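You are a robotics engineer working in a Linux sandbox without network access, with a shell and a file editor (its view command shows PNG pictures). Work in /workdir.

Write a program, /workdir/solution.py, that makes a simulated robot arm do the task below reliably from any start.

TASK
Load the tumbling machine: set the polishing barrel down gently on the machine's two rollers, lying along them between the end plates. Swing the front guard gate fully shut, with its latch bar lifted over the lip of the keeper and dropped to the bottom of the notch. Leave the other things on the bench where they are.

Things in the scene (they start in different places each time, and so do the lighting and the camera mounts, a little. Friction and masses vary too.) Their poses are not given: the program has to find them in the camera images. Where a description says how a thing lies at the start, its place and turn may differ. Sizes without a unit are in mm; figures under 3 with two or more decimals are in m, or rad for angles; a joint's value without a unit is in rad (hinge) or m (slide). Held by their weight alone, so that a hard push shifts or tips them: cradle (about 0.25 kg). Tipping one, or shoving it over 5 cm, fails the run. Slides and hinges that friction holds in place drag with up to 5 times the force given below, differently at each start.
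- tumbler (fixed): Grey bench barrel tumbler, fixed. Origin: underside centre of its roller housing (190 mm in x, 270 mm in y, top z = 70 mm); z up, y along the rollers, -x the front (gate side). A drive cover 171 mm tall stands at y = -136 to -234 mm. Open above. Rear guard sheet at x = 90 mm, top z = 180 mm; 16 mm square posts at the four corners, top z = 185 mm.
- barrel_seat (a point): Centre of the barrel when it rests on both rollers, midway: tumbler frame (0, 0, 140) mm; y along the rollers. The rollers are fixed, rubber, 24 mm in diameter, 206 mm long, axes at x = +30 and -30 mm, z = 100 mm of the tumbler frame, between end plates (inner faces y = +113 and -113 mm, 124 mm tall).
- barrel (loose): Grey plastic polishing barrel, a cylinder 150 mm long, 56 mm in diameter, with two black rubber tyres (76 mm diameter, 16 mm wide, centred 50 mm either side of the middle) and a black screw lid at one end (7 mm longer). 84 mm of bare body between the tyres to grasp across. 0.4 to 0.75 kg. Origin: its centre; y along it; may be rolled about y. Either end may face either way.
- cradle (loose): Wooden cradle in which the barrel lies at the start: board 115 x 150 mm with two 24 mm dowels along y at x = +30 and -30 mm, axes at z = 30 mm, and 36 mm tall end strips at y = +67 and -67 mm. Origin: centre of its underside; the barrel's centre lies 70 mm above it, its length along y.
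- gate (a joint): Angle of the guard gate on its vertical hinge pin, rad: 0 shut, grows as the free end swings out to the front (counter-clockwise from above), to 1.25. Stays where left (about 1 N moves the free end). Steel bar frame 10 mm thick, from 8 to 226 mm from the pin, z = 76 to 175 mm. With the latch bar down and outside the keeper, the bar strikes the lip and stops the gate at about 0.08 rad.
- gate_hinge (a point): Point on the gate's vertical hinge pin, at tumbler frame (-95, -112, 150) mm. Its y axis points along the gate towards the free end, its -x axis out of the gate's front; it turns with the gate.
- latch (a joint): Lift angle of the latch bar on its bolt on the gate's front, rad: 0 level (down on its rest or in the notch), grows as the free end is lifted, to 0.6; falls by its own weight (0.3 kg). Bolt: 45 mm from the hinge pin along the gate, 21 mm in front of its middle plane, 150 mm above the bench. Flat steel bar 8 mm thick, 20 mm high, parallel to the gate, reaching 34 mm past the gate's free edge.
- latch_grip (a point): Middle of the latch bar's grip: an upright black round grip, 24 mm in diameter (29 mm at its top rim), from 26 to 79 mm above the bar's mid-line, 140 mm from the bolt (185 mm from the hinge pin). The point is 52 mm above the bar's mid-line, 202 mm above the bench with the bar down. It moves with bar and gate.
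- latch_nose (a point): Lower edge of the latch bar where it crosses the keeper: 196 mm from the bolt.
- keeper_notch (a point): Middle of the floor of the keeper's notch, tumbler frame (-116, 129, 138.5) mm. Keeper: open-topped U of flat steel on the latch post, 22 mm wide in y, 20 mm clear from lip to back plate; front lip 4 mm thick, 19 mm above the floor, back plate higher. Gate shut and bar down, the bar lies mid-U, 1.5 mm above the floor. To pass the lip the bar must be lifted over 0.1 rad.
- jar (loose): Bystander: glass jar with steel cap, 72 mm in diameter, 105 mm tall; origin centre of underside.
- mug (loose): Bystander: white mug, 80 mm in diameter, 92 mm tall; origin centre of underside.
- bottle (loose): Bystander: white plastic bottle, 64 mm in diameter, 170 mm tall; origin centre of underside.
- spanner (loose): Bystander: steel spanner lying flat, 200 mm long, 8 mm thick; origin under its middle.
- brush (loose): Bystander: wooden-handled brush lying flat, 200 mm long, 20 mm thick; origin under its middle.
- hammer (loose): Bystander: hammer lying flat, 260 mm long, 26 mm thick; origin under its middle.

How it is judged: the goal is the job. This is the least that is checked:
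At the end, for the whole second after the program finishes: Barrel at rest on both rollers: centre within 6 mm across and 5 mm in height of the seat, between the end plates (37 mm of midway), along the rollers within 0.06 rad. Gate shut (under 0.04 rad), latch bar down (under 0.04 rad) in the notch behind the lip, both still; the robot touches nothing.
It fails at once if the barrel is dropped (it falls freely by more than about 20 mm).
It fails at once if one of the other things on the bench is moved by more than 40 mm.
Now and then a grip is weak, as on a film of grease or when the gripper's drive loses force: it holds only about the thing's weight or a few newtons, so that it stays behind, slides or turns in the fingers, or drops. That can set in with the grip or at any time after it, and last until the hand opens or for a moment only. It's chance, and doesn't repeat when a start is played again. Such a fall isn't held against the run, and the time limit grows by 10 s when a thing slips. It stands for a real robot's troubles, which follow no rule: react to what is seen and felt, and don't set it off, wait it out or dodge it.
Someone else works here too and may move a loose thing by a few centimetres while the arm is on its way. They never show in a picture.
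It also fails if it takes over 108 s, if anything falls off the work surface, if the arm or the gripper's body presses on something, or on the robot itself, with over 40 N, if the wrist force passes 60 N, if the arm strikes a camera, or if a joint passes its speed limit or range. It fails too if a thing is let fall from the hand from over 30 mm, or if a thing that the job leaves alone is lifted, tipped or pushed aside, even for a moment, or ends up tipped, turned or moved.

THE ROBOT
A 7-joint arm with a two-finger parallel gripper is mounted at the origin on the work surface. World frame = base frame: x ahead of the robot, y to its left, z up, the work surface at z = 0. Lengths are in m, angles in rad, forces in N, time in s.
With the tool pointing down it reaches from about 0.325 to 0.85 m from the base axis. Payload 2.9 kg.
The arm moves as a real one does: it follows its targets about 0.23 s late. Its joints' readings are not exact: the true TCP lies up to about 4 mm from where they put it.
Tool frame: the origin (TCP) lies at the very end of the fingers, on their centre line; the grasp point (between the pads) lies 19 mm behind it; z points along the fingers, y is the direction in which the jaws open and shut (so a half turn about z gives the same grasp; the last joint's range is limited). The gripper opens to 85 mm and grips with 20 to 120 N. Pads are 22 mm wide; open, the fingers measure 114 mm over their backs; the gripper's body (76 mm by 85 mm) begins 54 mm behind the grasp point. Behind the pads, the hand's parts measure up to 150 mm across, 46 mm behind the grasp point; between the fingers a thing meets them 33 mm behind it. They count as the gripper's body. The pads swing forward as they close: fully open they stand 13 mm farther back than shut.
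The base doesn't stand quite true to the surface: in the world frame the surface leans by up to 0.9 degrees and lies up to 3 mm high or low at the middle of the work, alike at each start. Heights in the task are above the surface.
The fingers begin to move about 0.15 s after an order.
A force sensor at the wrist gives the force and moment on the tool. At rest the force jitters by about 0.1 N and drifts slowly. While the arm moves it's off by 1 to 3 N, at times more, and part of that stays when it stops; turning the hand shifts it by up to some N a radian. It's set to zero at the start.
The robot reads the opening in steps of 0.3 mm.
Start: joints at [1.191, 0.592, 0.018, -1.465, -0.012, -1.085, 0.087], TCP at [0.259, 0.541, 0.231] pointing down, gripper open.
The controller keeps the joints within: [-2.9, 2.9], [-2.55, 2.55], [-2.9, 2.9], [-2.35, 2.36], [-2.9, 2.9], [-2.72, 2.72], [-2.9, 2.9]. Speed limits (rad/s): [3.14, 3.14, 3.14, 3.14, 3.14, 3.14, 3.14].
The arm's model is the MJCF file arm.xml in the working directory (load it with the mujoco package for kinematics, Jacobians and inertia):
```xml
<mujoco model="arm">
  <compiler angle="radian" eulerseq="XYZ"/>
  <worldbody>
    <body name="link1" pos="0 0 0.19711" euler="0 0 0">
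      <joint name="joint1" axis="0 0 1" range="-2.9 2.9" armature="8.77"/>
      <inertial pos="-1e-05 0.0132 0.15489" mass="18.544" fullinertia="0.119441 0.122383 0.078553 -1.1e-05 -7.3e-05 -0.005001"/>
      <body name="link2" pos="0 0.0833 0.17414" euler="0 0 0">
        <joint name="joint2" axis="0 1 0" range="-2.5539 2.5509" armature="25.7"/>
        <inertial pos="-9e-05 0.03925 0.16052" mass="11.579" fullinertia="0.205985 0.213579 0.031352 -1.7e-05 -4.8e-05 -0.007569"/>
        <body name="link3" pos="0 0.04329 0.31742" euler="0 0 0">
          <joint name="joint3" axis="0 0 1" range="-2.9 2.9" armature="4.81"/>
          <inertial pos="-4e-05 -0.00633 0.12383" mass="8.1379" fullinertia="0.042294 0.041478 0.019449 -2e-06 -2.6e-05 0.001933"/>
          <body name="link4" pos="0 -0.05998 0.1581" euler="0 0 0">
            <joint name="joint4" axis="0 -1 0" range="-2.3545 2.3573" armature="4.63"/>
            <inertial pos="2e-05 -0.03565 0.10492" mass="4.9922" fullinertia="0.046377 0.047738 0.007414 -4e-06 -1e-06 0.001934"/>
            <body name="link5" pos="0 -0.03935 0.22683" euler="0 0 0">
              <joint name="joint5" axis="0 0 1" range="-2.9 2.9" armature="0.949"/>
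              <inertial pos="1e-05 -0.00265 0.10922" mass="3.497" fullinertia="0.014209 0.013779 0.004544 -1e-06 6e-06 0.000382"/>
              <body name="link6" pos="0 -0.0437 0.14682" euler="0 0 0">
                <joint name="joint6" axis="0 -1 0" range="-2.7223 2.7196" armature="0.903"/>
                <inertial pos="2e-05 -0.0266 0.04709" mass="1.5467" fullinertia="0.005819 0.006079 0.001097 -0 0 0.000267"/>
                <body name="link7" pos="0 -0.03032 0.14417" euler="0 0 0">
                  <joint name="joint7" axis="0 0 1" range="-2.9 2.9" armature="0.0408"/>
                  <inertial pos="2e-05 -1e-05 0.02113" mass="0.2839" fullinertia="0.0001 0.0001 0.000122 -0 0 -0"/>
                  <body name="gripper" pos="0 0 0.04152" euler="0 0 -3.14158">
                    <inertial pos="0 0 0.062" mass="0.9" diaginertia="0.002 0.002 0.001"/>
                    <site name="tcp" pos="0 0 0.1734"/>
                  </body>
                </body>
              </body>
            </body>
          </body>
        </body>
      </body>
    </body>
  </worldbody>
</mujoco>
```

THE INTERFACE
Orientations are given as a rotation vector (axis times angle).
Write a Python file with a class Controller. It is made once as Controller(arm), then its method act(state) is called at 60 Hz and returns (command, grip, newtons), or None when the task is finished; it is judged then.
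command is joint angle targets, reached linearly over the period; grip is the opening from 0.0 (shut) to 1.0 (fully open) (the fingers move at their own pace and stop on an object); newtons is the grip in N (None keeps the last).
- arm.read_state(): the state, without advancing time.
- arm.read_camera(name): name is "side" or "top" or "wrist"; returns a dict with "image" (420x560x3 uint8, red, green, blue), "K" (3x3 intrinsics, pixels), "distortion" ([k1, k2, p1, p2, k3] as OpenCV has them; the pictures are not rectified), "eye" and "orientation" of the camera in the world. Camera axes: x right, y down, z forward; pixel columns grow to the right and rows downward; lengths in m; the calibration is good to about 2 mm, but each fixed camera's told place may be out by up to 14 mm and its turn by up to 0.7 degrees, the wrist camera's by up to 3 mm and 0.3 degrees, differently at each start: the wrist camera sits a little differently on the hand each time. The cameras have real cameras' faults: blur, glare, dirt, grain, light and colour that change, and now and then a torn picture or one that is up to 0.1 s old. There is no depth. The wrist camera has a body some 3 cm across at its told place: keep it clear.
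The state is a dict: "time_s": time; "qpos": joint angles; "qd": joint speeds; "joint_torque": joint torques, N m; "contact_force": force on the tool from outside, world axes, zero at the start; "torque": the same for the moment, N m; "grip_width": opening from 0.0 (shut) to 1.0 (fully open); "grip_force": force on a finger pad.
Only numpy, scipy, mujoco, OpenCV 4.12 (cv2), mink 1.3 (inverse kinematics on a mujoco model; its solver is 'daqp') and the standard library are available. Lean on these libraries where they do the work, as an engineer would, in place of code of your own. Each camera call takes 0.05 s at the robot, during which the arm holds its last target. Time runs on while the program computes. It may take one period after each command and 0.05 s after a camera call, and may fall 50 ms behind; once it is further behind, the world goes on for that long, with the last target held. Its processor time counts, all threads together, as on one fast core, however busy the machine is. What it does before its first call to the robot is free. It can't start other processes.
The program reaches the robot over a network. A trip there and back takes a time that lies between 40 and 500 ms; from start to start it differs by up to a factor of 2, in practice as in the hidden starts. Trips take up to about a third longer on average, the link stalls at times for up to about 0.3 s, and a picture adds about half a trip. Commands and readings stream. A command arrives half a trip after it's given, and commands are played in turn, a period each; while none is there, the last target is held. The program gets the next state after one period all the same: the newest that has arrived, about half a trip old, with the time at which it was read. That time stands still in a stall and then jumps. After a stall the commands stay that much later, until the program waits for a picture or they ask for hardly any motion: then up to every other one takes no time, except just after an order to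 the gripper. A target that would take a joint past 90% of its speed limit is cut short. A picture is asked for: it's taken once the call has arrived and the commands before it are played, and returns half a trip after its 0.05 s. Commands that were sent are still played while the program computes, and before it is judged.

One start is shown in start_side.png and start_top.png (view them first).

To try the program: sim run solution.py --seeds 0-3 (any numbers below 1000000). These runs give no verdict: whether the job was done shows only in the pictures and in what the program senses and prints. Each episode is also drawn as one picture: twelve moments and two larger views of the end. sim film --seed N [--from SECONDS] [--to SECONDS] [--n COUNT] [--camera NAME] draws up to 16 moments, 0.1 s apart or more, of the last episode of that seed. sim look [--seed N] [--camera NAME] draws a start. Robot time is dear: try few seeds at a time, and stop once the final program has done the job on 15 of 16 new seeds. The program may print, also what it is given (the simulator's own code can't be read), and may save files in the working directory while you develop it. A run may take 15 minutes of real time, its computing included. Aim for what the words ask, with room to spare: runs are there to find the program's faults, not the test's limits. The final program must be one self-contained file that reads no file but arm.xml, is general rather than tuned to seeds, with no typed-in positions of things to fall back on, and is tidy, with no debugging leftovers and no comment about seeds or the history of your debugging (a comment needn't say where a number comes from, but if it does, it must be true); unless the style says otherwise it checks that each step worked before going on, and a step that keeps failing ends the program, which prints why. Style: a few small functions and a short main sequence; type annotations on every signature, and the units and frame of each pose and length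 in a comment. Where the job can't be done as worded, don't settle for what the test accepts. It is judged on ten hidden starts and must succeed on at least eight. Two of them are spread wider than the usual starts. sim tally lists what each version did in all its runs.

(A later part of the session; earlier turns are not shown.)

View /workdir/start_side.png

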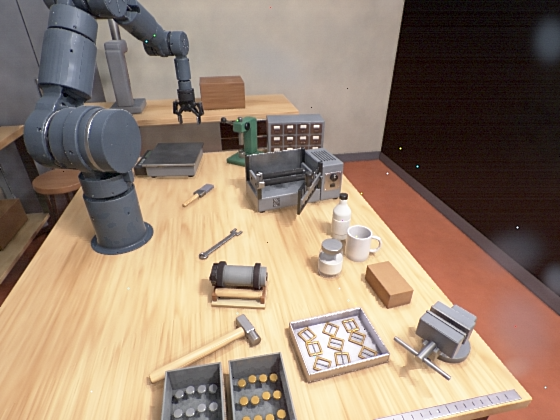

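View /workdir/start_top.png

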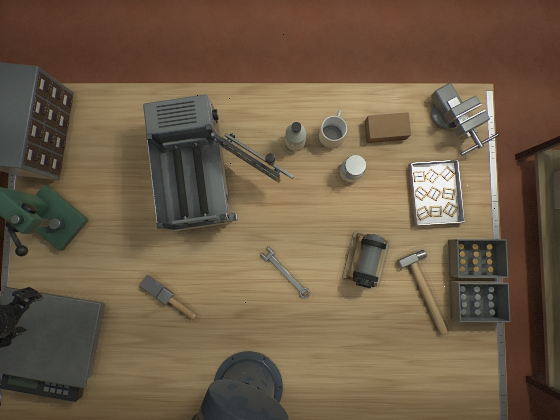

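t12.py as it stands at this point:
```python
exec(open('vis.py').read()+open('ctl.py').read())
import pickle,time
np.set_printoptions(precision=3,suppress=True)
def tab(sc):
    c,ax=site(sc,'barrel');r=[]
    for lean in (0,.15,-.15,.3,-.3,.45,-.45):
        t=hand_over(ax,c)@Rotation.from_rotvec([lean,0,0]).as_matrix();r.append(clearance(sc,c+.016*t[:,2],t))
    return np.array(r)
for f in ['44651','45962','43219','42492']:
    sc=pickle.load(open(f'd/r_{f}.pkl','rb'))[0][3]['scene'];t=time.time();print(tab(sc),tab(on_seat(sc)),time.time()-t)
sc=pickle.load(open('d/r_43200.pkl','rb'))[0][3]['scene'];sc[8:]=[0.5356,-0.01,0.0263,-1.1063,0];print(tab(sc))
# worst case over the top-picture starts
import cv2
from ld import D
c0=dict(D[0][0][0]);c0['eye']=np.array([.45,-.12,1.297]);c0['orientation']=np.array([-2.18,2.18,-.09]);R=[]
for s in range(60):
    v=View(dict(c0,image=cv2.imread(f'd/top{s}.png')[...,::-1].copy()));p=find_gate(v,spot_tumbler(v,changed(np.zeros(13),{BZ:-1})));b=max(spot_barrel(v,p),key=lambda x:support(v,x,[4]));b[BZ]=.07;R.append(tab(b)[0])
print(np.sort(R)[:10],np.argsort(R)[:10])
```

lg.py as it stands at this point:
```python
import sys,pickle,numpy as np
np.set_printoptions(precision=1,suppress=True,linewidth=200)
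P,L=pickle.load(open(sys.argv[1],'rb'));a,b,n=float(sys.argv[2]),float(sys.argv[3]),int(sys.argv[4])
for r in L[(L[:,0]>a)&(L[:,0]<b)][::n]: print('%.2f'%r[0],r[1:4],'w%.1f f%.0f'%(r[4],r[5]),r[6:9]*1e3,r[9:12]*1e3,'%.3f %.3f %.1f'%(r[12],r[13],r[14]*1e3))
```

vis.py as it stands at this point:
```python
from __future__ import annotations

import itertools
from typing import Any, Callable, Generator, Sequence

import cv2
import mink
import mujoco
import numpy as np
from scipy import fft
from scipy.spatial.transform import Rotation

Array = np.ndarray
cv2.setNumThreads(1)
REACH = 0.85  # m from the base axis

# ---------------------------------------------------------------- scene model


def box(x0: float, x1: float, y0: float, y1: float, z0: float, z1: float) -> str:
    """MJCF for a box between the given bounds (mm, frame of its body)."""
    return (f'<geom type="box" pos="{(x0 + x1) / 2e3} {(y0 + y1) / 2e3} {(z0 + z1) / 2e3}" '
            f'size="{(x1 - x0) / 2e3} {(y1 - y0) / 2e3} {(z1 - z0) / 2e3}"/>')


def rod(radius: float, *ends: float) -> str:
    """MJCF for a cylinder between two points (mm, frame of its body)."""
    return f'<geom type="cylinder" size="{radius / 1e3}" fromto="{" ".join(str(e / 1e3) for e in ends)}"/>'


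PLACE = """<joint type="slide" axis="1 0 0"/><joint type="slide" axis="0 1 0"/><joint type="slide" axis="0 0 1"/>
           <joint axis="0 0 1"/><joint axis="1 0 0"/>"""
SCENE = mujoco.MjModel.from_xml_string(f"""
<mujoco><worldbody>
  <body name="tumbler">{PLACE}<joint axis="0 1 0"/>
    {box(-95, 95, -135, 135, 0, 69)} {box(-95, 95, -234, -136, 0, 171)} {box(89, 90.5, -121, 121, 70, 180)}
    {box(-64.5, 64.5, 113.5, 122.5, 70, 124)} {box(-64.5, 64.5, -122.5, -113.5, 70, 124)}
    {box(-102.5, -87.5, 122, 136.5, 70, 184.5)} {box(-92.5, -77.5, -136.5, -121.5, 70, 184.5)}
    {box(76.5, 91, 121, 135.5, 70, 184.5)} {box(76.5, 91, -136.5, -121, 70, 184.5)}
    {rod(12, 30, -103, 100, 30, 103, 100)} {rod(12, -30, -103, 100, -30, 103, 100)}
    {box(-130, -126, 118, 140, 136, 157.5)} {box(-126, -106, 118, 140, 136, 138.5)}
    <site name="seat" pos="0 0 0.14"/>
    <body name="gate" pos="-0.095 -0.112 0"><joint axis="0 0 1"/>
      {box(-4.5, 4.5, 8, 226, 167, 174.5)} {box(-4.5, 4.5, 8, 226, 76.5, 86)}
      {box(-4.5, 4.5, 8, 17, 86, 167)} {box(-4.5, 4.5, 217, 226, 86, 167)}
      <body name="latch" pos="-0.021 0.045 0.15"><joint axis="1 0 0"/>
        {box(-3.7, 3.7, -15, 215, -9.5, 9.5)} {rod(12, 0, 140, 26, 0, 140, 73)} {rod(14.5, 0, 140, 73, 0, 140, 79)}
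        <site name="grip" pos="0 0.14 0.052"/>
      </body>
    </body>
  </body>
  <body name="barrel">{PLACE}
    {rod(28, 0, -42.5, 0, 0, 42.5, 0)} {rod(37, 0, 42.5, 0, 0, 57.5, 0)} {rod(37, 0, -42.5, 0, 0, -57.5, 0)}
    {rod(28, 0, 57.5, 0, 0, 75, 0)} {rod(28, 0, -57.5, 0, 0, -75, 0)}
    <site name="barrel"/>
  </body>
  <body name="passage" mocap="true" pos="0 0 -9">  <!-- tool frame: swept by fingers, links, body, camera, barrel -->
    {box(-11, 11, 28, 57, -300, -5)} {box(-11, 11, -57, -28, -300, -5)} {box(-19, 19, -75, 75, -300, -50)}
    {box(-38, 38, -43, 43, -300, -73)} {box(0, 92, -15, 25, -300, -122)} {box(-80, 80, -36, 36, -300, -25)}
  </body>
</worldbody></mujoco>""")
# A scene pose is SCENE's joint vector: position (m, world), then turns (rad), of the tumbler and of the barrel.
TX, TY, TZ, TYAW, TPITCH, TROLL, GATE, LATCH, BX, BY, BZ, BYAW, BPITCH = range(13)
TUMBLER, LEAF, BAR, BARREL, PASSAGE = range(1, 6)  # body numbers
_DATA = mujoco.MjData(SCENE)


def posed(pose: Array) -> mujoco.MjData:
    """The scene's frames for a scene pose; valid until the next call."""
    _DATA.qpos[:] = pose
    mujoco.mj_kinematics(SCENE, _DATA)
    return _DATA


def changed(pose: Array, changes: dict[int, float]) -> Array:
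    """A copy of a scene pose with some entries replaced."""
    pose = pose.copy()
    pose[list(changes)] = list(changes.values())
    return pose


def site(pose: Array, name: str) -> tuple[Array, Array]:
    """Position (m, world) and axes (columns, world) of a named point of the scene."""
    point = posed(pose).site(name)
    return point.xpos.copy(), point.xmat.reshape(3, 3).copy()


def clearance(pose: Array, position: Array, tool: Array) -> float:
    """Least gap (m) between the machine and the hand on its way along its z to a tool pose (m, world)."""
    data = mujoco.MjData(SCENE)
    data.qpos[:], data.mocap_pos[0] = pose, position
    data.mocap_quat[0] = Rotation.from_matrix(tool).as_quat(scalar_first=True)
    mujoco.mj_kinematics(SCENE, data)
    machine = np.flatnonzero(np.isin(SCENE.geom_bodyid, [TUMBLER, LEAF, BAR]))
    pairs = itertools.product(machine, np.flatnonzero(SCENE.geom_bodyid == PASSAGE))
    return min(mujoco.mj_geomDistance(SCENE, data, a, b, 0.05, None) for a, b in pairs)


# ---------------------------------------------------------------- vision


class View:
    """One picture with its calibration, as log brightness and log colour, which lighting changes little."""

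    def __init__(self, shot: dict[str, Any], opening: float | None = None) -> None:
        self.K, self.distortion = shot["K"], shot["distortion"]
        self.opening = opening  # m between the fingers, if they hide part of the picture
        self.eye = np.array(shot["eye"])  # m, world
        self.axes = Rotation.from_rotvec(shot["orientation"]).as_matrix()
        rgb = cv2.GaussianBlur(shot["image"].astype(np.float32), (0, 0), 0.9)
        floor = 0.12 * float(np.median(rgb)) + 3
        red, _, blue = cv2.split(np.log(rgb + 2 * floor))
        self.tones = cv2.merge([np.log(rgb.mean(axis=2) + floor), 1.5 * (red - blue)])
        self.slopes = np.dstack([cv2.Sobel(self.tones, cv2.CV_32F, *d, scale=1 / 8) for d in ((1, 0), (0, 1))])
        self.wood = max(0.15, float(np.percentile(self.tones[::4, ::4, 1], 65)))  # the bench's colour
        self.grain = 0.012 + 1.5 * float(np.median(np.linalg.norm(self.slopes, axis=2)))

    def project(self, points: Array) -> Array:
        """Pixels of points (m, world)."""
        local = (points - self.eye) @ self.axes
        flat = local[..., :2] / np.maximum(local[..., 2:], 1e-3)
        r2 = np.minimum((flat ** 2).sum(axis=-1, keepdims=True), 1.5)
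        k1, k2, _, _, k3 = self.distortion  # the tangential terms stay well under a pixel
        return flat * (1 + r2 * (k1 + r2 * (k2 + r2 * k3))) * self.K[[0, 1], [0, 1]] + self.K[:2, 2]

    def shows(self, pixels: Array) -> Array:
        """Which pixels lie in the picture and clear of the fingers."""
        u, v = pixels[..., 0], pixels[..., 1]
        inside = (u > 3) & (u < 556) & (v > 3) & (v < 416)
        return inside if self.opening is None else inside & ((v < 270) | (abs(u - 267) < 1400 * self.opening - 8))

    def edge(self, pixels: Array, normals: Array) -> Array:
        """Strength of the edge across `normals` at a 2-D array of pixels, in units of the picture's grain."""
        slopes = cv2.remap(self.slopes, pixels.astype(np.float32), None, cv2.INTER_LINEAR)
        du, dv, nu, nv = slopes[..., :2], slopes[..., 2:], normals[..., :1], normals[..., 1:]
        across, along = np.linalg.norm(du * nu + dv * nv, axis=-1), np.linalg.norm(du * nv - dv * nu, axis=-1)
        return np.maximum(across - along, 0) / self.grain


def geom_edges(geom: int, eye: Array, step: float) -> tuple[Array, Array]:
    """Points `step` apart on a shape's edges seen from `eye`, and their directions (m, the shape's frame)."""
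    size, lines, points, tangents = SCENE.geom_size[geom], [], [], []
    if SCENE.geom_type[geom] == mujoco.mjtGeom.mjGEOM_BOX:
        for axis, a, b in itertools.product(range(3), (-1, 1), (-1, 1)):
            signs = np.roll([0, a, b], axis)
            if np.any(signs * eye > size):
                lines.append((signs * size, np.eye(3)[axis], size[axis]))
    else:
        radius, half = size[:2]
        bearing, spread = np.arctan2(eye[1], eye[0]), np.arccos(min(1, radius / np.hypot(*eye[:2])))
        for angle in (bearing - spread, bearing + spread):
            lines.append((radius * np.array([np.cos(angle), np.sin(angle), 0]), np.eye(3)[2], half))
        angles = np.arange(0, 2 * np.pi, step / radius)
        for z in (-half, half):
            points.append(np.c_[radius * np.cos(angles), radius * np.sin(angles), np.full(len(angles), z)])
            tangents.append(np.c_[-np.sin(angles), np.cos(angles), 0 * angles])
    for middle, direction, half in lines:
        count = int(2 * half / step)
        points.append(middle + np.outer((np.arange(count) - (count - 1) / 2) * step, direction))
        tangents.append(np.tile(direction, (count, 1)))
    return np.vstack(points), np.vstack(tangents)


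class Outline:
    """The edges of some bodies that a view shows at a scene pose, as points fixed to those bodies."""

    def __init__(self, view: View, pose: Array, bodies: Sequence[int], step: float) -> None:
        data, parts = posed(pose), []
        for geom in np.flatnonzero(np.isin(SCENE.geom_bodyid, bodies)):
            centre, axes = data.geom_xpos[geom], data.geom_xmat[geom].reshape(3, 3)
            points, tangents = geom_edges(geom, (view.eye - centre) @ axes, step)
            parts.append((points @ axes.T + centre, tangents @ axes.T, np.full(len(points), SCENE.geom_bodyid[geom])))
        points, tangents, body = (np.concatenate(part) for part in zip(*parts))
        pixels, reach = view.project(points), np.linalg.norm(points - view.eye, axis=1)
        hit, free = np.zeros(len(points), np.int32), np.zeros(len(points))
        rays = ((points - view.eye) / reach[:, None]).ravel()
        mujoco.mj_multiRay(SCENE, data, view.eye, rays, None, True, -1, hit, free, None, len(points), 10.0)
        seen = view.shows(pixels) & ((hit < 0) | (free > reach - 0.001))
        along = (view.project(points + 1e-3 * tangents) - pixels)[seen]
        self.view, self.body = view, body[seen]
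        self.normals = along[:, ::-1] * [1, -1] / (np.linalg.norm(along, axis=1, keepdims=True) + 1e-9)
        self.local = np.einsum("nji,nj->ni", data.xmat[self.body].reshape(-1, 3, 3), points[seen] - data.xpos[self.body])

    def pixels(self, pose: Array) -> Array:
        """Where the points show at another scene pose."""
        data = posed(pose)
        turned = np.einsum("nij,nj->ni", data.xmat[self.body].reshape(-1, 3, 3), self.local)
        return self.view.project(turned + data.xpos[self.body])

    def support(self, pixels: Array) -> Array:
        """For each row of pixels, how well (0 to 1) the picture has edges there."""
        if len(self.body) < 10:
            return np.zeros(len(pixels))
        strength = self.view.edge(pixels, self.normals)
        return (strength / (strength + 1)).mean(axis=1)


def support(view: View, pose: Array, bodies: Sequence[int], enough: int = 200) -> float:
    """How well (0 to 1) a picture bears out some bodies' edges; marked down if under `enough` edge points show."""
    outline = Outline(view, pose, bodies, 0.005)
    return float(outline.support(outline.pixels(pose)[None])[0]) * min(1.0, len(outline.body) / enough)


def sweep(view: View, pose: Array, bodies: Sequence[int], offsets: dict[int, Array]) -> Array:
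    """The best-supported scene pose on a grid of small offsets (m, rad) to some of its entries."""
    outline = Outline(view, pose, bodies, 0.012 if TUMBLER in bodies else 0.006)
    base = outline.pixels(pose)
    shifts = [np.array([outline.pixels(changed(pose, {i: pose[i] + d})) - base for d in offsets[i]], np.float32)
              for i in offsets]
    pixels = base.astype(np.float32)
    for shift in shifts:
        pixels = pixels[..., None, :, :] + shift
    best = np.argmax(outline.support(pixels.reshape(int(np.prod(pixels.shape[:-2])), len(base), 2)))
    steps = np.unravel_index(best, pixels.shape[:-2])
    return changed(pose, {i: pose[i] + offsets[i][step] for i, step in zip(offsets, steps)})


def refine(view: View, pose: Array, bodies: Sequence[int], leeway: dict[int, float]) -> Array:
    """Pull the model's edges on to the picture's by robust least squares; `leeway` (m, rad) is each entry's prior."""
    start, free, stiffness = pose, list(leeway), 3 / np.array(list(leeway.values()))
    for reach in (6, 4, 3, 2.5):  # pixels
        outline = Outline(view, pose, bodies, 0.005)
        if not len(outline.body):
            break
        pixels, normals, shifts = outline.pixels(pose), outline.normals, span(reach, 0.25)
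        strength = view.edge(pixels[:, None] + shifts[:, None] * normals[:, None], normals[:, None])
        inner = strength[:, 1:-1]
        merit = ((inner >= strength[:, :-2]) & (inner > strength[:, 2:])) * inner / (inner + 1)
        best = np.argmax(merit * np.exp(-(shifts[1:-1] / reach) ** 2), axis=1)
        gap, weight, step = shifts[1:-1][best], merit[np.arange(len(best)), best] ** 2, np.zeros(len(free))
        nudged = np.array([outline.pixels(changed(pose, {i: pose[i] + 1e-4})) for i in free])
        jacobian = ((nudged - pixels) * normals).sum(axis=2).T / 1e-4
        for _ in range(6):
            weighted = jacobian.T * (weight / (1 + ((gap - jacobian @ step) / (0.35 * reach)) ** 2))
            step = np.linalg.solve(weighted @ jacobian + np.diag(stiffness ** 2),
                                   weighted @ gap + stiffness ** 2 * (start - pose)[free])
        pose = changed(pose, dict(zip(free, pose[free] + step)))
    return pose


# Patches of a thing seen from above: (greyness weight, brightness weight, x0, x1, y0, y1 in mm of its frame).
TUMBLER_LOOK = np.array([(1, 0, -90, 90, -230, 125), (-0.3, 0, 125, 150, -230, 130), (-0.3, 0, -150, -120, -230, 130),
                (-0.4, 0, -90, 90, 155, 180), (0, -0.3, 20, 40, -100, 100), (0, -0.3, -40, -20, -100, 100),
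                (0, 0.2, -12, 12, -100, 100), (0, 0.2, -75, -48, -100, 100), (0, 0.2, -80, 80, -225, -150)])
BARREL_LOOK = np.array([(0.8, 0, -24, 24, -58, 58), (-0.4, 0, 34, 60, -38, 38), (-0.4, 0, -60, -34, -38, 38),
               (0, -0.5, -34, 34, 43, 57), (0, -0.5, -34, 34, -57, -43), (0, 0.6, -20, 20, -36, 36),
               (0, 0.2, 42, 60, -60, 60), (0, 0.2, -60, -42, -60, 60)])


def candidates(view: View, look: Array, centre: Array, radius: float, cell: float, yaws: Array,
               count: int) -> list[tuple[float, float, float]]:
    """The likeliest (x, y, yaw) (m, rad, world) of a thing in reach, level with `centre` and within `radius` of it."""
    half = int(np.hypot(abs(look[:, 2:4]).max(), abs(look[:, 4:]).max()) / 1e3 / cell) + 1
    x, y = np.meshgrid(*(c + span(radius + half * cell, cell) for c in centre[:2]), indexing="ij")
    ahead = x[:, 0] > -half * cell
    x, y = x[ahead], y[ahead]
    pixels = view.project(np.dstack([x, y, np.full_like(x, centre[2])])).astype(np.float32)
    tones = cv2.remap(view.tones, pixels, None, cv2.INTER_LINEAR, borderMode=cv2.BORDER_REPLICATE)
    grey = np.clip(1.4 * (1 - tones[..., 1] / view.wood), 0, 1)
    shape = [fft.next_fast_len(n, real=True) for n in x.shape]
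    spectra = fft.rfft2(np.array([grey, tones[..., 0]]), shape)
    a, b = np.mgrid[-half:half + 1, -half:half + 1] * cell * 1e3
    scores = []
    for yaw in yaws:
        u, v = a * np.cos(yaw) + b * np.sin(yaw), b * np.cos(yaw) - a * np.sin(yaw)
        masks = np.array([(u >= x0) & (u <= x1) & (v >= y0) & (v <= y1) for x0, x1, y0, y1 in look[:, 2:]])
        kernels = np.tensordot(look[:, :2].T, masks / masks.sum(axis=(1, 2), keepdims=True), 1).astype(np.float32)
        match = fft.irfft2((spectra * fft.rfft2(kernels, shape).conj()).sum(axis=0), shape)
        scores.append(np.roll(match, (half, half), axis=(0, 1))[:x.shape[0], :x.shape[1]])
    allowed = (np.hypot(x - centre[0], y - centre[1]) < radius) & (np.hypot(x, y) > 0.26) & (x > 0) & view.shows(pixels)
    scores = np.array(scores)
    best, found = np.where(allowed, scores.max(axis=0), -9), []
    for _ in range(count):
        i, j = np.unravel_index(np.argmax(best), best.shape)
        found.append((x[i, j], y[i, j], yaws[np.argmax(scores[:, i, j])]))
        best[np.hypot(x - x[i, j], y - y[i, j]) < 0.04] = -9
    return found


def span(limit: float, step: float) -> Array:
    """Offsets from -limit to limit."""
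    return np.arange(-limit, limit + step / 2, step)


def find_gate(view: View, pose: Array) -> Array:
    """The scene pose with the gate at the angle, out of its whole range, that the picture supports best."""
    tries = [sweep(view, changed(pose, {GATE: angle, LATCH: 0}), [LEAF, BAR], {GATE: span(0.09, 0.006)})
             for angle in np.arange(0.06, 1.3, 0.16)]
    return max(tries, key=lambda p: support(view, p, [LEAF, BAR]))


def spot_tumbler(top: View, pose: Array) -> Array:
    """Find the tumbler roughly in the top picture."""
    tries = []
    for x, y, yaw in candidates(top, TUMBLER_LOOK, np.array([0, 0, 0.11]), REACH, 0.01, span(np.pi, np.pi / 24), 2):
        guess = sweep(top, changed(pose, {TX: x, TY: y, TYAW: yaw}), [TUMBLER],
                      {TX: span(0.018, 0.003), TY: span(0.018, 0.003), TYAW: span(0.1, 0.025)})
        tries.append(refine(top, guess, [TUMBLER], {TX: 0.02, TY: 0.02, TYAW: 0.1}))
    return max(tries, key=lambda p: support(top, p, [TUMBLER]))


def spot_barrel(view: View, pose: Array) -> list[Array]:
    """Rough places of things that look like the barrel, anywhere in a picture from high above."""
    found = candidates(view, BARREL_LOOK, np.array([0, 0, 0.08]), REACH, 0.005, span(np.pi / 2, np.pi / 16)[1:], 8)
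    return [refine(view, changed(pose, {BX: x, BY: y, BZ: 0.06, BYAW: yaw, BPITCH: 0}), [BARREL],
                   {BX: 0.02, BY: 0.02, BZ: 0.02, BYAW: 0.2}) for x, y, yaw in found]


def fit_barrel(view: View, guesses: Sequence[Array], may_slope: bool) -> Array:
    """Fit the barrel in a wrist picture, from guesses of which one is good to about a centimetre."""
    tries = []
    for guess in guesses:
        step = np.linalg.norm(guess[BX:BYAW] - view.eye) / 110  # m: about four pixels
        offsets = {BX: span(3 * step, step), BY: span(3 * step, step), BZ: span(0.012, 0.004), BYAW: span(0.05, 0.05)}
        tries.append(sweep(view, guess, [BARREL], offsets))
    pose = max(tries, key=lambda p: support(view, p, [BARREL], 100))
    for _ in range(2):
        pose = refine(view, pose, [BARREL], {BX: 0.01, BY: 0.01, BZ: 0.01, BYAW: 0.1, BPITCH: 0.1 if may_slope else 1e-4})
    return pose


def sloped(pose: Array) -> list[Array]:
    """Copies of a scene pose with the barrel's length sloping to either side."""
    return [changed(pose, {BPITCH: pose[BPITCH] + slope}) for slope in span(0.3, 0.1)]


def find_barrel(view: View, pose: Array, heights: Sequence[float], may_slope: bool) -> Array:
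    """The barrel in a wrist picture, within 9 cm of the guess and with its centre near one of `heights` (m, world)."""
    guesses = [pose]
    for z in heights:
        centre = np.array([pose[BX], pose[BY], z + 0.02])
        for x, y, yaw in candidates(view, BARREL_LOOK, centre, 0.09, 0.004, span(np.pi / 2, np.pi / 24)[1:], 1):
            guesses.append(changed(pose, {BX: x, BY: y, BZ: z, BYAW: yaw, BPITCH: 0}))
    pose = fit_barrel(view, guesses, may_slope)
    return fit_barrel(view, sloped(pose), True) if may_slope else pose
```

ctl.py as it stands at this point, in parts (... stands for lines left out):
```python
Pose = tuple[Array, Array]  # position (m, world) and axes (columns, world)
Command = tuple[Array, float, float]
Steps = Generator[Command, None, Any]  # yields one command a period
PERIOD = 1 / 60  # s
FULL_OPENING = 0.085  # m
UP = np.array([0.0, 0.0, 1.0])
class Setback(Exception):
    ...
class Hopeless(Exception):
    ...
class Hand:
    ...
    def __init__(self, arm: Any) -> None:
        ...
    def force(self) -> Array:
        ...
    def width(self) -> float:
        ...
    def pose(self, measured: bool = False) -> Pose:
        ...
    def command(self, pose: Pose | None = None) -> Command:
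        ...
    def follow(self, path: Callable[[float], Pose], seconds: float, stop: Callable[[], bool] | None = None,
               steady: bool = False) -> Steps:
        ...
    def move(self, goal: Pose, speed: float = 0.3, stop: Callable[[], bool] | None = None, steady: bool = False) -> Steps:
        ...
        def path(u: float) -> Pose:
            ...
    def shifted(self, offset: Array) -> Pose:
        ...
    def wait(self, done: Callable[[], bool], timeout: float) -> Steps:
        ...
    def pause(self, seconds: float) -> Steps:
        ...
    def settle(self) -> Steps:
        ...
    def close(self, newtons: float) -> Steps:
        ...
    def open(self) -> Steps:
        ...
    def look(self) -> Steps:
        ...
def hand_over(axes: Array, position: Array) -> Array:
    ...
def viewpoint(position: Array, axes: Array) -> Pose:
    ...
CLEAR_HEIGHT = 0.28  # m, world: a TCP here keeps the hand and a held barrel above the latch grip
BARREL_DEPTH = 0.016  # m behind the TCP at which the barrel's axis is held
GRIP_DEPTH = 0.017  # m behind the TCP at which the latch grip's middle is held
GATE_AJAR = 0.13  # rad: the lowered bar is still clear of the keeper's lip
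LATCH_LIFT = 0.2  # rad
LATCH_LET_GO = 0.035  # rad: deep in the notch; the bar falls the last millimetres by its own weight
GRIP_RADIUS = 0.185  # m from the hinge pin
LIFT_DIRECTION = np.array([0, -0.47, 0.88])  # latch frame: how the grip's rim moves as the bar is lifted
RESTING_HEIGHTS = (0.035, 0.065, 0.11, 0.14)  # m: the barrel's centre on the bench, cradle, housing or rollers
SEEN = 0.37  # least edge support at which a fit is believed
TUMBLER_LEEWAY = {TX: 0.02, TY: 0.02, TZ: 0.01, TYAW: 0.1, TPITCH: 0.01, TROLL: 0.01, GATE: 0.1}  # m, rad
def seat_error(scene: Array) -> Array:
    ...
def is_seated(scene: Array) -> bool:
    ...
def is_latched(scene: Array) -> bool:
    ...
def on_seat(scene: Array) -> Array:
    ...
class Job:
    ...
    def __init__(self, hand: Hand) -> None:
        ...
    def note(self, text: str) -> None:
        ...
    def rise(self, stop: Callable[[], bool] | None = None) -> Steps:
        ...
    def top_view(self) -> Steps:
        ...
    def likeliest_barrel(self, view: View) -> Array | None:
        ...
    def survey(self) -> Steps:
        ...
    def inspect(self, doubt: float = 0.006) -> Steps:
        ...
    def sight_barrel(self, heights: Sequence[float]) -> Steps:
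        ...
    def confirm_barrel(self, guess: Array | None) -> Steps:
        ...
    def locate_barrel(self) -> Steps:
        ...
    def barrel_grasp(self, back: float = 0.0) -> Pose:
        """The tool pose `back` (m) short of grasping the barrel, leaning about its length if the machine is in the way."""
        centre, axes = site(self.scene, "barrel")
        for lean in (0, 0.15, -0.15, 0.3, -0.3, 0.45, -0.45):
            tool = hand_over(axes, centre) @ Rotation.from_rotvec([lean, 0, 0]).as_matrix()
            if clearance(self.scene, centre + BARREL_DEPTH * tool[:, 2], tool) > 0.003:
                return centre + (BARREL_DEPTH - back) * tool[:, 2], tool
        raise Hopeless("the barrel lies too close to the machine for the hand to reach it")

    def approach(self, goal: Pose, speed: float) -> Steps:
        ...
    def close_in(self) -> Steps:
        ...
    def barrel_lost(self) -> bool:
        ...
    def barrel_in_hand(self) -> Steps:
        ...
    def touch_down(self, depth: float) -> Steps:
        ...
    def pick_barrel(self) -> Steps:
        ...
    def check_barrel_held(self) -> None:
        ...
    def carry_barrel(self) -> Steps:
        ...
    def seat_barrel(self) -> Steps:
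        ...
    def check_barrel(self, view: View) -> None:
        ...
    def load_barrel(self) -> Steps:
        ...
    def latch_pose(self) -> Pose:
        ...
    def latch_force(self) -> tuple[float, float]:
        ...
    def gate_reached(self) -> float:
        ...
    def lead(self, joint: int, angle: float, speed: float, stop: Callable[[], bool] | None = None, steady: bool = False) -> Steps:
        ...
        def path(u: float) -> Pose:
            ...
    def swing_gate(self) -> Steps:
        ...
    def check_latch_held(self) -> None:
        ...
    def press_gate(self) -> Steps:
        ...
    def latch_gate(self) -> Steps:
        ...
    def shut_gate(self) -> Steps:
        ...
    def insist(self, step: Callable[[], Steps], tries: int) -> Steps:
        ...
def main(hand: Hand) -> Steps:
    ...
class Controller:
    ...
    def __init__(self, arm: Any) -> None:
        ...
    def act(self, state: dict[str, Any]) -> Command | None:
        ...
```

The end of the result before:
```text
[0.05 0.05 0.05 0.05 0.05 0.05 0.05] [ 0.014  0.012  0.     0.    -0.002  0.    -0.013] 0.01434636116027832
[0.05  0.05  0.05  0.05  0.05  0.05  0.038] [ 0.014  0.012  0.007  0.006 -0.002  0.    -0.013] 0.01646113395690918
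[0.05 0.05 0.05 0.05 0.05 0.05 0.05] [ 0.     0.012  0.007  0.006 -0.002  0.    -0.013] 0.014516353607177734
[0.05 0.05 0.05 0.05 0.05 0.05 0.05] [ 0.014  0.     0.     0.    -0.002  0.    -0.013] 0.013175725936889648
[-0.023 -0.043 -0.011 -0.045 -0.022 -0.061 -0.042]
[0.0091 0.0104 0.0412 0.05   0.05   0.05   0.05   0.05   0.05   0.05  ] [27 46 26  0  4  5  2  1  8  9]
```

```bash
cd /workdir; python - <<'E'
s=open('vis.py').read()
a=s.index('  <body name="passage"');b=s.index('</worldbody>')
s=s[:a]+'''  <!-- The space swept by fingers, links, body, camera and barrel along the tool's z, with 3 mm to spare. -->
  <body name="passage" mocap="true" pos="0 0 -9">
    {box(-14, 14, 25, 60, -300, -2)} {box(-14, 14, -60, -25, -300, -2)} {box(-22, 22, -78, 78, -300, -50)}
    {box(-41, 41, -46, 46, -300, -70)} {box(0, 92, -15, 25, -300, -122)} {box(-82, 82, -38, 38, -300, -25)}
  </body>
'''+s[b:]
s=s.replace('''def clearance(pose: Array, position: Array, tool: Array) -> float:
    """Least gap (m) between the machine and the hand on its way along its z to a tool pose (m, world)."""''','''def way_is_clear(pose: Array, position: Array, tool: Array) -> bool:
    """Whether the hand misses the machine on its way along its z to a tool pose (m, world)."""''')
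s=s.replace("return min(mujoco.mj_geomDistance(SCENE, data, a, b, 0.05, None) for a, b in pairs)","return all(mujoco.mj_geomDistance(SCENE, data, a, b, 0.001, None) >= 0 for a, b in pairs)")
open('vis.py','w').write(s)
s=open('ctl.py').read()
s=s.replace("if clearance(self.scene, centre + BARREL_DEPTH * tool[:, 2], tool) > 0.003:","if way_is_clear(self.scene, centre + BARREL_DEPTH * tool[:, 2], tool):")
open('ctl.py','w').write(s)
E
sed -i 's/clearance(/way_is_clear(/' t12.py; OPENBLAS_NUM_THREADS=1 python t12.py
i=0; for t in 2.2 2.7 4.6 5.0; do i=$((i+1)); (cat vis.py ctl.py suffix.py faults.py; echo "MODE='drop';TREL=$t") > f$i.py; sim run f$i.py --seeds $(echo 27 22 23 46 | cut -d' ' -f$i) > d/f$i.out & done; wait; cat d/f[1-4].out
```

```text
[ True  True  True  True  True  True  True] [ True  True  True  True False False False] 0.013641595840454102
[ True  True  True  True  True  True  True] [ True  True  True  True False False False] 0.012002706527709961
[ True  True  True  True  True  True  True] [ True  True  True  True False False False] 0.012250423431396484
[ True  True  True  True  True  True  True] [ True  True  True  True False False False] 0.011409521102905273
[False False False False False False False]
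[ True  True  True  True  True  True  True  True  True  True] [ 0 32 33 34 35 36 37 38 39 40]
seed 27: ran (87.71 s, 2.46 s of it while the program computed)
  peaks (forces smoothed over 0.04 s; joint_speed as a share of its limit): {'wrist_N': 21.51, 'joint_speed': 0.82}
  printed:
    d/r_44591.pkl
      7.8 s  sight [ 0.5393 -0.2231  0.0642  1.6508  0.    ] 0.64
     10.1 s  sight [ 0.5399 -0.2212  0.0667  1.6505  0.    ] 0.59
     16.7 s  held [-0.0012  0.      0.0009] -0.022 0.53
     16.7 s  barrel lifted, 7.4 N
    released at [ 0.59088244 -0.11123038  0.27999865]
     20.2 s  setback: the barrel slipped out of the fingers
     26.8 s  sight [ 0.4896 -0.106   0.0328 -0.4156 -0.0245] 0.63
     38.6 s  sight [ 0.4885 -0.1041  0.0352 -0.4153 -0.022 ] 0.61
     46.1 s  held [ 0.0013  0.     -0.0003] 0.003 0.55
     46.1 s  barrel lifted, 7.4 N
     52.4 s  held [ 0.0014  0.     -0.001 ] 0.013 0.56
     56.9 s  touched True 0.0052
     60.1 s  barrel on the rollers: -0.2 mm across, -3.9 mm along, skew 0.005 rad
     60.1 s  0.0016 0.58 0.63 0.62
     78.7 s  stop -0.050 0.0247 0.0247
     80.8 s  lowered False
     85.5 s  barrel on the rollers: -0.5 mm across, -4.2 mm along, skew 0.005 rad
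     85.5 s  0.0025 0.58 0.65 0.53
     85.5 s  latched: gate at 0.000 rad, latch at -0.001 rad
     85.5 s  done
seed 27 drawn, picture: /workdir/pics/film_28_27.png
1 run
seed 22: ran (91.33 s, 2.68 s of it while the program computed)
  peaks (forces smoothed over 0.04 s; joint_speed as a share of its limit): {'wrist_N': 28.03, 'joint_speed': 0.38}
  printed:
    d/r_43200.pkl
      8.2 s  sight [ 0.5246 -0.3084  0.064  -1.2701 -0.    ] 0.56
     10.3 s  sight [ 0.5252 -0.3064  0.0662 -1.2684 -0.    ] 0.53
     16.5 s  held [-0.0007  0.      0.0009] -0.016 0.51
     16.5 s  barrel lifted, 6.2 N
    released at [ 0.61011728 -0.03015253  0.27999986]
     20.4 s  setback: the barrel slipped out of the fingers
     28.2 s  sight [ 0.0099 -0.6106  0.0345  0.8078  0.0222] 0.59
     42.2 s  sight [ 0.0112 -0.609   0.0383  0.8051  0.016 ] 0.56
     49.5 s  held [-0.0009  0.     -0.0024] -0.016 0.54
     49.5 s  barrel lifted, 6.0 N
     57.7 s  held [ 0.0017  0.     -0.0032] -0.001 0.46
     62.6 s  touched True 0.0036
     65.7 s  barrel on the rollers: 0.2 mm across, -4.0 mm along, skew 0.012 rad
     65.7 s  0.0022 0.51 0.58 0.64
     82.6 s  stop -0.037 0.0247 0.0247
     84.7 s  lowered False
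     89.2 s  barrel on the rollers: 0.1 mm across, -4.1 mm along, skew 0.019 rad
     89.2 s  0.0030 0.50 0.58 0.55
     89.2 s  latched: gate at 0.000 rad, latch at -0.004 rad
     89.2 s  done
seed 22 drawn, picture: /workdir/pics/film_27_22.png
1 run
seed 23: ran (30.57 s, 3.19 s of it while the program computed)
  peaks (forces smoothed over 0.04 s; joint_speed as a share of its limit): {'wrist_N': 10.41, 'joint_speed': 0.25}
  printed:
    d/r_45442.pkl
      9.2 s  sight [ 0.6285 -0.3178  0.0665  1.4961  0.    ] 0.65
     11.3 s  sight [ 0.6296 -0.3161  0.0686  1.4963  0.    ] 0.60
     17.6 s  held [0.     0.     0.0007] -0.026 0.55
     17.6 s  barrel lifted, 4.3 N
    released at [0.57043735 0.17610148 0.19553806]
     23.7 s  held [0.0038 0.     0.0076] -0.113 0.29
     23.7 s  setback: the barrel slipped out of the fingers
     26.7 s  sight [0.5774 0.2279 0.1428 1.5247 0.0375] 0.59
     28.5 s  giving up: the barrel lies too close to the machine for the hand to reach it
seed 23 drawn, picture: /workdir/pics/film_29_23.png
1 run
seed 46: ran (54.92 s, 1.74 s of it while the program computed)
  peaks (forces smoothed over 0.04 s; joint_speed as a share of its limit): {'wrist_N': 18.89, 'joint_speed': 0.42}
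  printed:
    d/r_44962.pkl
      7.7 s  sight [ 0.4897 -0.229   0.0679 -0.9359 -0.    ] 0.67
      9.9 s  sight [ 0.4892 -0.2278  0.069  -0.9348 -0.    ] 0.63
     16.3 s  held [-0.0017  0.      0.0006] -0.024 0.55
     16.3 s  barrel lifted, 4.2 N
     22.1 s  held [-0.0008 -0.     -0.0014] -0.026 0.60
    released at [0.60413857 0.16535877 0.15568662]
     23.3 s  setback: the barrel slipped out of the fingers
     26.0 s  sight [ 0.6093  0.1652  0.1397  1.4203 -0.0172] 0.56
     27.9 s  barrel on the rollers: -0.8 mm across, -5.7 mm along, skew 0.015 rad
     27.9 s  0.0030 0.64 0.60 0.59
     46.1 s  stop -0.037 0.0247 0.0247
     48.1 s  lowered False
     52.7 s  barrel on the rollers: -0.8 mm across, -6.0 mm along, skew 0.017 rad
     52.7 s  0.0033 0.61 0.59 0.55
     52.7 s  latched: gate at -0.002 rad, latch at 0.002 rad
     52.7 s  done
seed 46 drawn, picture: /workdir/pics/film_26_46.png
1 run
```

```bash
cd /workdir; python lg.py d/r_44591.pkl 74 83 15; cat > t13.py <<'E'
exec(open('vis.py').read()+open('ctl.py').read())
import pickle
np.set_printoptions(precision=2,suppress=True)
P,L=pickle.load(open('d/r_44591.pkl','rb'))
h=Hand(None);h.target.update(np.array([1.191,0.592,0.018,-1.465,-0.012,-1.085,0.087]))
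for c in P[1:]:
    Q=np.array([h.target.q]+[x[0] for x in h.move(c['pose'],.4)]);print(round(c['t']),c['pose'][0],abs(np.diff(Q,axis=0)).max(0)*60,Q[-1])
v=np.linalg.norm(np.diff(L[:,9:12],axis=0),axis=1)/np.maximum(np.diff(L[:,0]),.008);i=np.argsort(-v)[:5];print(L[i,0],v[i])
E
python t13.py
```

```text
74.02 [-11.1  -3.9   6.6] w24.7 f30 [547.3  46.2 206. ] [546.   39.9 205.7] 0.049 0.200 0.0
74.24 [-12.1  -4.2   7.3] w24.7 f30 [547.2  47.7 206. ] [545.7  41.6 205.6] 0.040 0.200 0.0
74.52 [-12.9  -3.7   8.3] w24.7 f30 [547.1  49.3 206. ] [545.3  43.3 205.5] 0.032 0.200 0.0
74.75 [-13.2  -3.8   8.4] w24.7 f30 [547.   50.8 206. ] [545.1  44.7 205.4] 0.023 0.200 0.0
74.96 [-13.3  -4.    8.5] w24.7 f30 [546.9  52.3 206. ] [544.8  46.  205.4] 0.014 0.200 0.0
75.27 [-14.2  -3.8   9. ] w24.7 f29 [546.8  53.8 206. ] [544.5  47.9 205.2] 0.006 0.200 0.0
75.49 [-14.2  -3.7   9.1] w24.7 f29 [546.8  54.7 206. ] [544.2  49.3 205.1] 0.001 0.200 0.0
75.77 [-14.7  -3.5   9.1] w24.7 f29 [546.7  55.7 206. ] [544.   50.9 205. ] -0.005 0.200 0.0
76.01 [-14.   -3.4   8.9] w24.7 f29 [546.7  56.7 206.1] [543.8  52.  205. ] -0.010 0.200 0.0
76.24 [-14.3  -3.4   8.7] w24.7 f29 [546.7  57.6 206.1] [543.6  53.  204.9] -0.016 0.200 0.0
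76.46 [-14.3  -3.4   9.1] w24.7 f29 [546.7  58.6 206.1] [543.5  53.8 204.8] -0.021 0.200 0.0
76.77 [-14.3  -3.4   8.8] w24.7 f29 [546.6  59.6 206.1] [543.3  55.  204.7] -0.027 0.200 0.0
76.87 [-14.1  -3.4   9. ] w24.7 f29 [546.6  60.5 206.1] [543.3  55.4 204.7] -0.032 0.200 0.0
77.25 [-13.8  -3.3   8.7] w24.7 f29 [546.6  61.5 206.1] [543.1  56.9 204.6] -0.038 0.200 0.0
77.50 [-13.6  -3.1   8.5] w24.7 f29 [546.6  62.5 206.1] [543.   57.5 204.6] -0.043 0.200 0.0
77.76 [-13.5  -3.1   8.3] w24.7 f29 [546.6  63.4 206.1] [542.9  58.5 204.5] -0.049 0.200 0.0
78.01 [-15.9  -3.    9. ] w24.7 f29 [546.6  64.4 206.1] [543.   59.5 204.7] -0.054 0.200 0.0
78.26 [-15.7  -2.9   8.5] w24.7 f29 [546.7  65.4 206.1] [542.9  60.4 204.7] -0.060 0.200 0.0
78.51 [-14.7  -5.9   8.4] w24.7 f29 [546.7  66.4 206.1] [542.9  60.6 204.7] -0.065 0.200 0.0
78.75 [-14.3  -8.5   8.2] w24.7 f29 [546.6  63.7 206.1] [543.   60.6 204.7] -0.050 0.200 0.0
79.02 [-13.9 -11.5   7.6] w24.7 f30 [546.4  63.7 205.7] [542.9  60.7 204.7] -0.050 0.196 0.0
79.27 [-13.8 -14.    7. ] w24.7 f30 [545.5  63.9 203.7] [543.   60.8 204.8] -0.050 0.181 0.0
79.51 [-14.7 -14.4   6.9] w24.7 f30 [543.8  64.1 199.9] [543.1  60.8 204.9] -0.050 0.153 0.0
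79.77 [-14.5 -14.2   7. ] w24.7 f30 [541.9  64.4 195. ] [543.   60.8 204.9] -0.050 0.116 0.0
79.97 [-16.  -13.9   8.4] w24.7 f29 [540.1  64.7 190.1] [540.   61.  200.5] -0.050 0.080 0.0
80.27 [-14.1 -16.5   6.2] w24.7 f29 [538.9  64.9 186.3] [538.5  61.2 196.2] -0.050 0.052 0.0
80.51 [-12.9 -17.    4.6] w24.7 f28 [538.3  65.  184.3] [536.9  61.3 191.5] -0.050 0.038 0.0
80.76 [-11.6 -18.    3.3] w24.7 f27 [538.2  65.  183.9] [535.6  61.4 186.8] -0.050 0.035 0.0
81.02 [ -9.9 -18.3   2.4] w24.7 f27 [538.2  65.  183.9] [534.7  61.4 183.2] -0.050 0.035 0.0
81.25 [ -9.4 -18.2   1.9] w24.7 f27 [538.2  65.  183.9] [534.3  61.5 181.5] -0.050 0.035 0.0
81.52 [ -9.9 -18.    2.2] w24.7 f27 [538.2  65.  183.9] [534.1  61.5 181. ] -0.050 0.035 0.0
81.71 [-10.1 -18.    2.2] w24.7 f27 [538.2  65.  183.9] [534.1  61.5 180.9] -0.050 0.035 0.0
81.98 [-10.  -18.1   2.1] w24.7 f27 [538.2  65.  183.9] [534.1  61.5 180.9] -0.050 0.035 0.0
82.23 [-10.  -18.    2.2] w24.7 f27 [538.2  65.  183.9] [534.1  61.5 180.9] -0.050 0.035 0.0
82.52 [-10.  -18.1   2.2] w24.7 f27 [538.2  65.  183.9] [534.1  61.5 180.9] -0.050 0.035 0.0
82.77 [ -9.9 -18.1   2.2] w24.7 f27 [538.2  65.  183.9] [534.1  61.5 180.9] -0.050 0.035 0.0
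5 [0.62 0.09 0.39] [1.   0.26 0.86 0.37 0.54 0.41 0.43] [ 0.22  0.55 -0.   -1.09  0.   -1.5   0.29]
8 [ 0.54 -0.23  0.33] [0.84 0.08 0.   0.39 0.   0.31 1.09] [-0.32  0.5  -0.   -1.34  0.   -1.3  -0.39]
10 [ 0.54 -0.22  0.12] [0.01 0.47 0.   0.63 0.   1.02 0.01] [-0.31  0.7  -0.   -1.61  0.   -0.83 -0.39]
17 [ 0.54 -0.22  0.07] [0.01 0.32 0.   0.11 0.   0.43 0.01] [-0.31  0.79  0.   -1.64 -0.   -0.72 -0.39]
23 [0.26 0.54 0.28] [1.15 0.19 0.   0.21 0.   0.37 0.35] [ 1.2   0.55  0.   -1.39  0.   -1.2   0.08]
27 [ 0.49 -0.11  0.33] [1.19 0.21 0.   0.2  0.   0.02 1.21] [-0.13  0.32 -0.   -1.61  0.   -1.21 -1.28]
30 [0.61 0.09 0.38] [0.31 0.19 0.   0.43 0.   0.24 1.39] [ 0.22  0.54 -0.   -1.12  0.   -1.48  0.3 ]
39 [ 0.49 -0.1   0.09] [0.28 0.17 0.   0.69 0.04 0.73 1.34] [-0.1   0.63  0.   -1.89 -0.04 -0.63 -1.22]
46 [ 0.49 -0.1   0.04] [0.01 0.4  0.   0.1  0.02 0.49 0.02] [-0.1   0.74 -0.   -1.91 -0.04 -0.5  -1.22]
52 [0.62 0.17 0.15] [0.36 0.04 0.   0.43 0.05 0.41 1.36] [ 0.33  0.76 -0.   -1.39  0.01 -1.    0.41]
60 [0.61 0.09 0.38] [0.21 0.45 0.   0.59 0.02 0.94 0.2 ] [ 0.22  0.54  0.   -1.12 -0.   -1.48  0.3 ]
85 [0.61 0.09 0.38] [0. 0. 0. 0. 0. 0. 0.] [ 0.22  0.54  0.   -1.12 -0.   -1.48  0.3 ]
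[22.38 22.42 22.34 22.4  22.38] [0.61 0.6  0.6  0.6  0.6 ]
```

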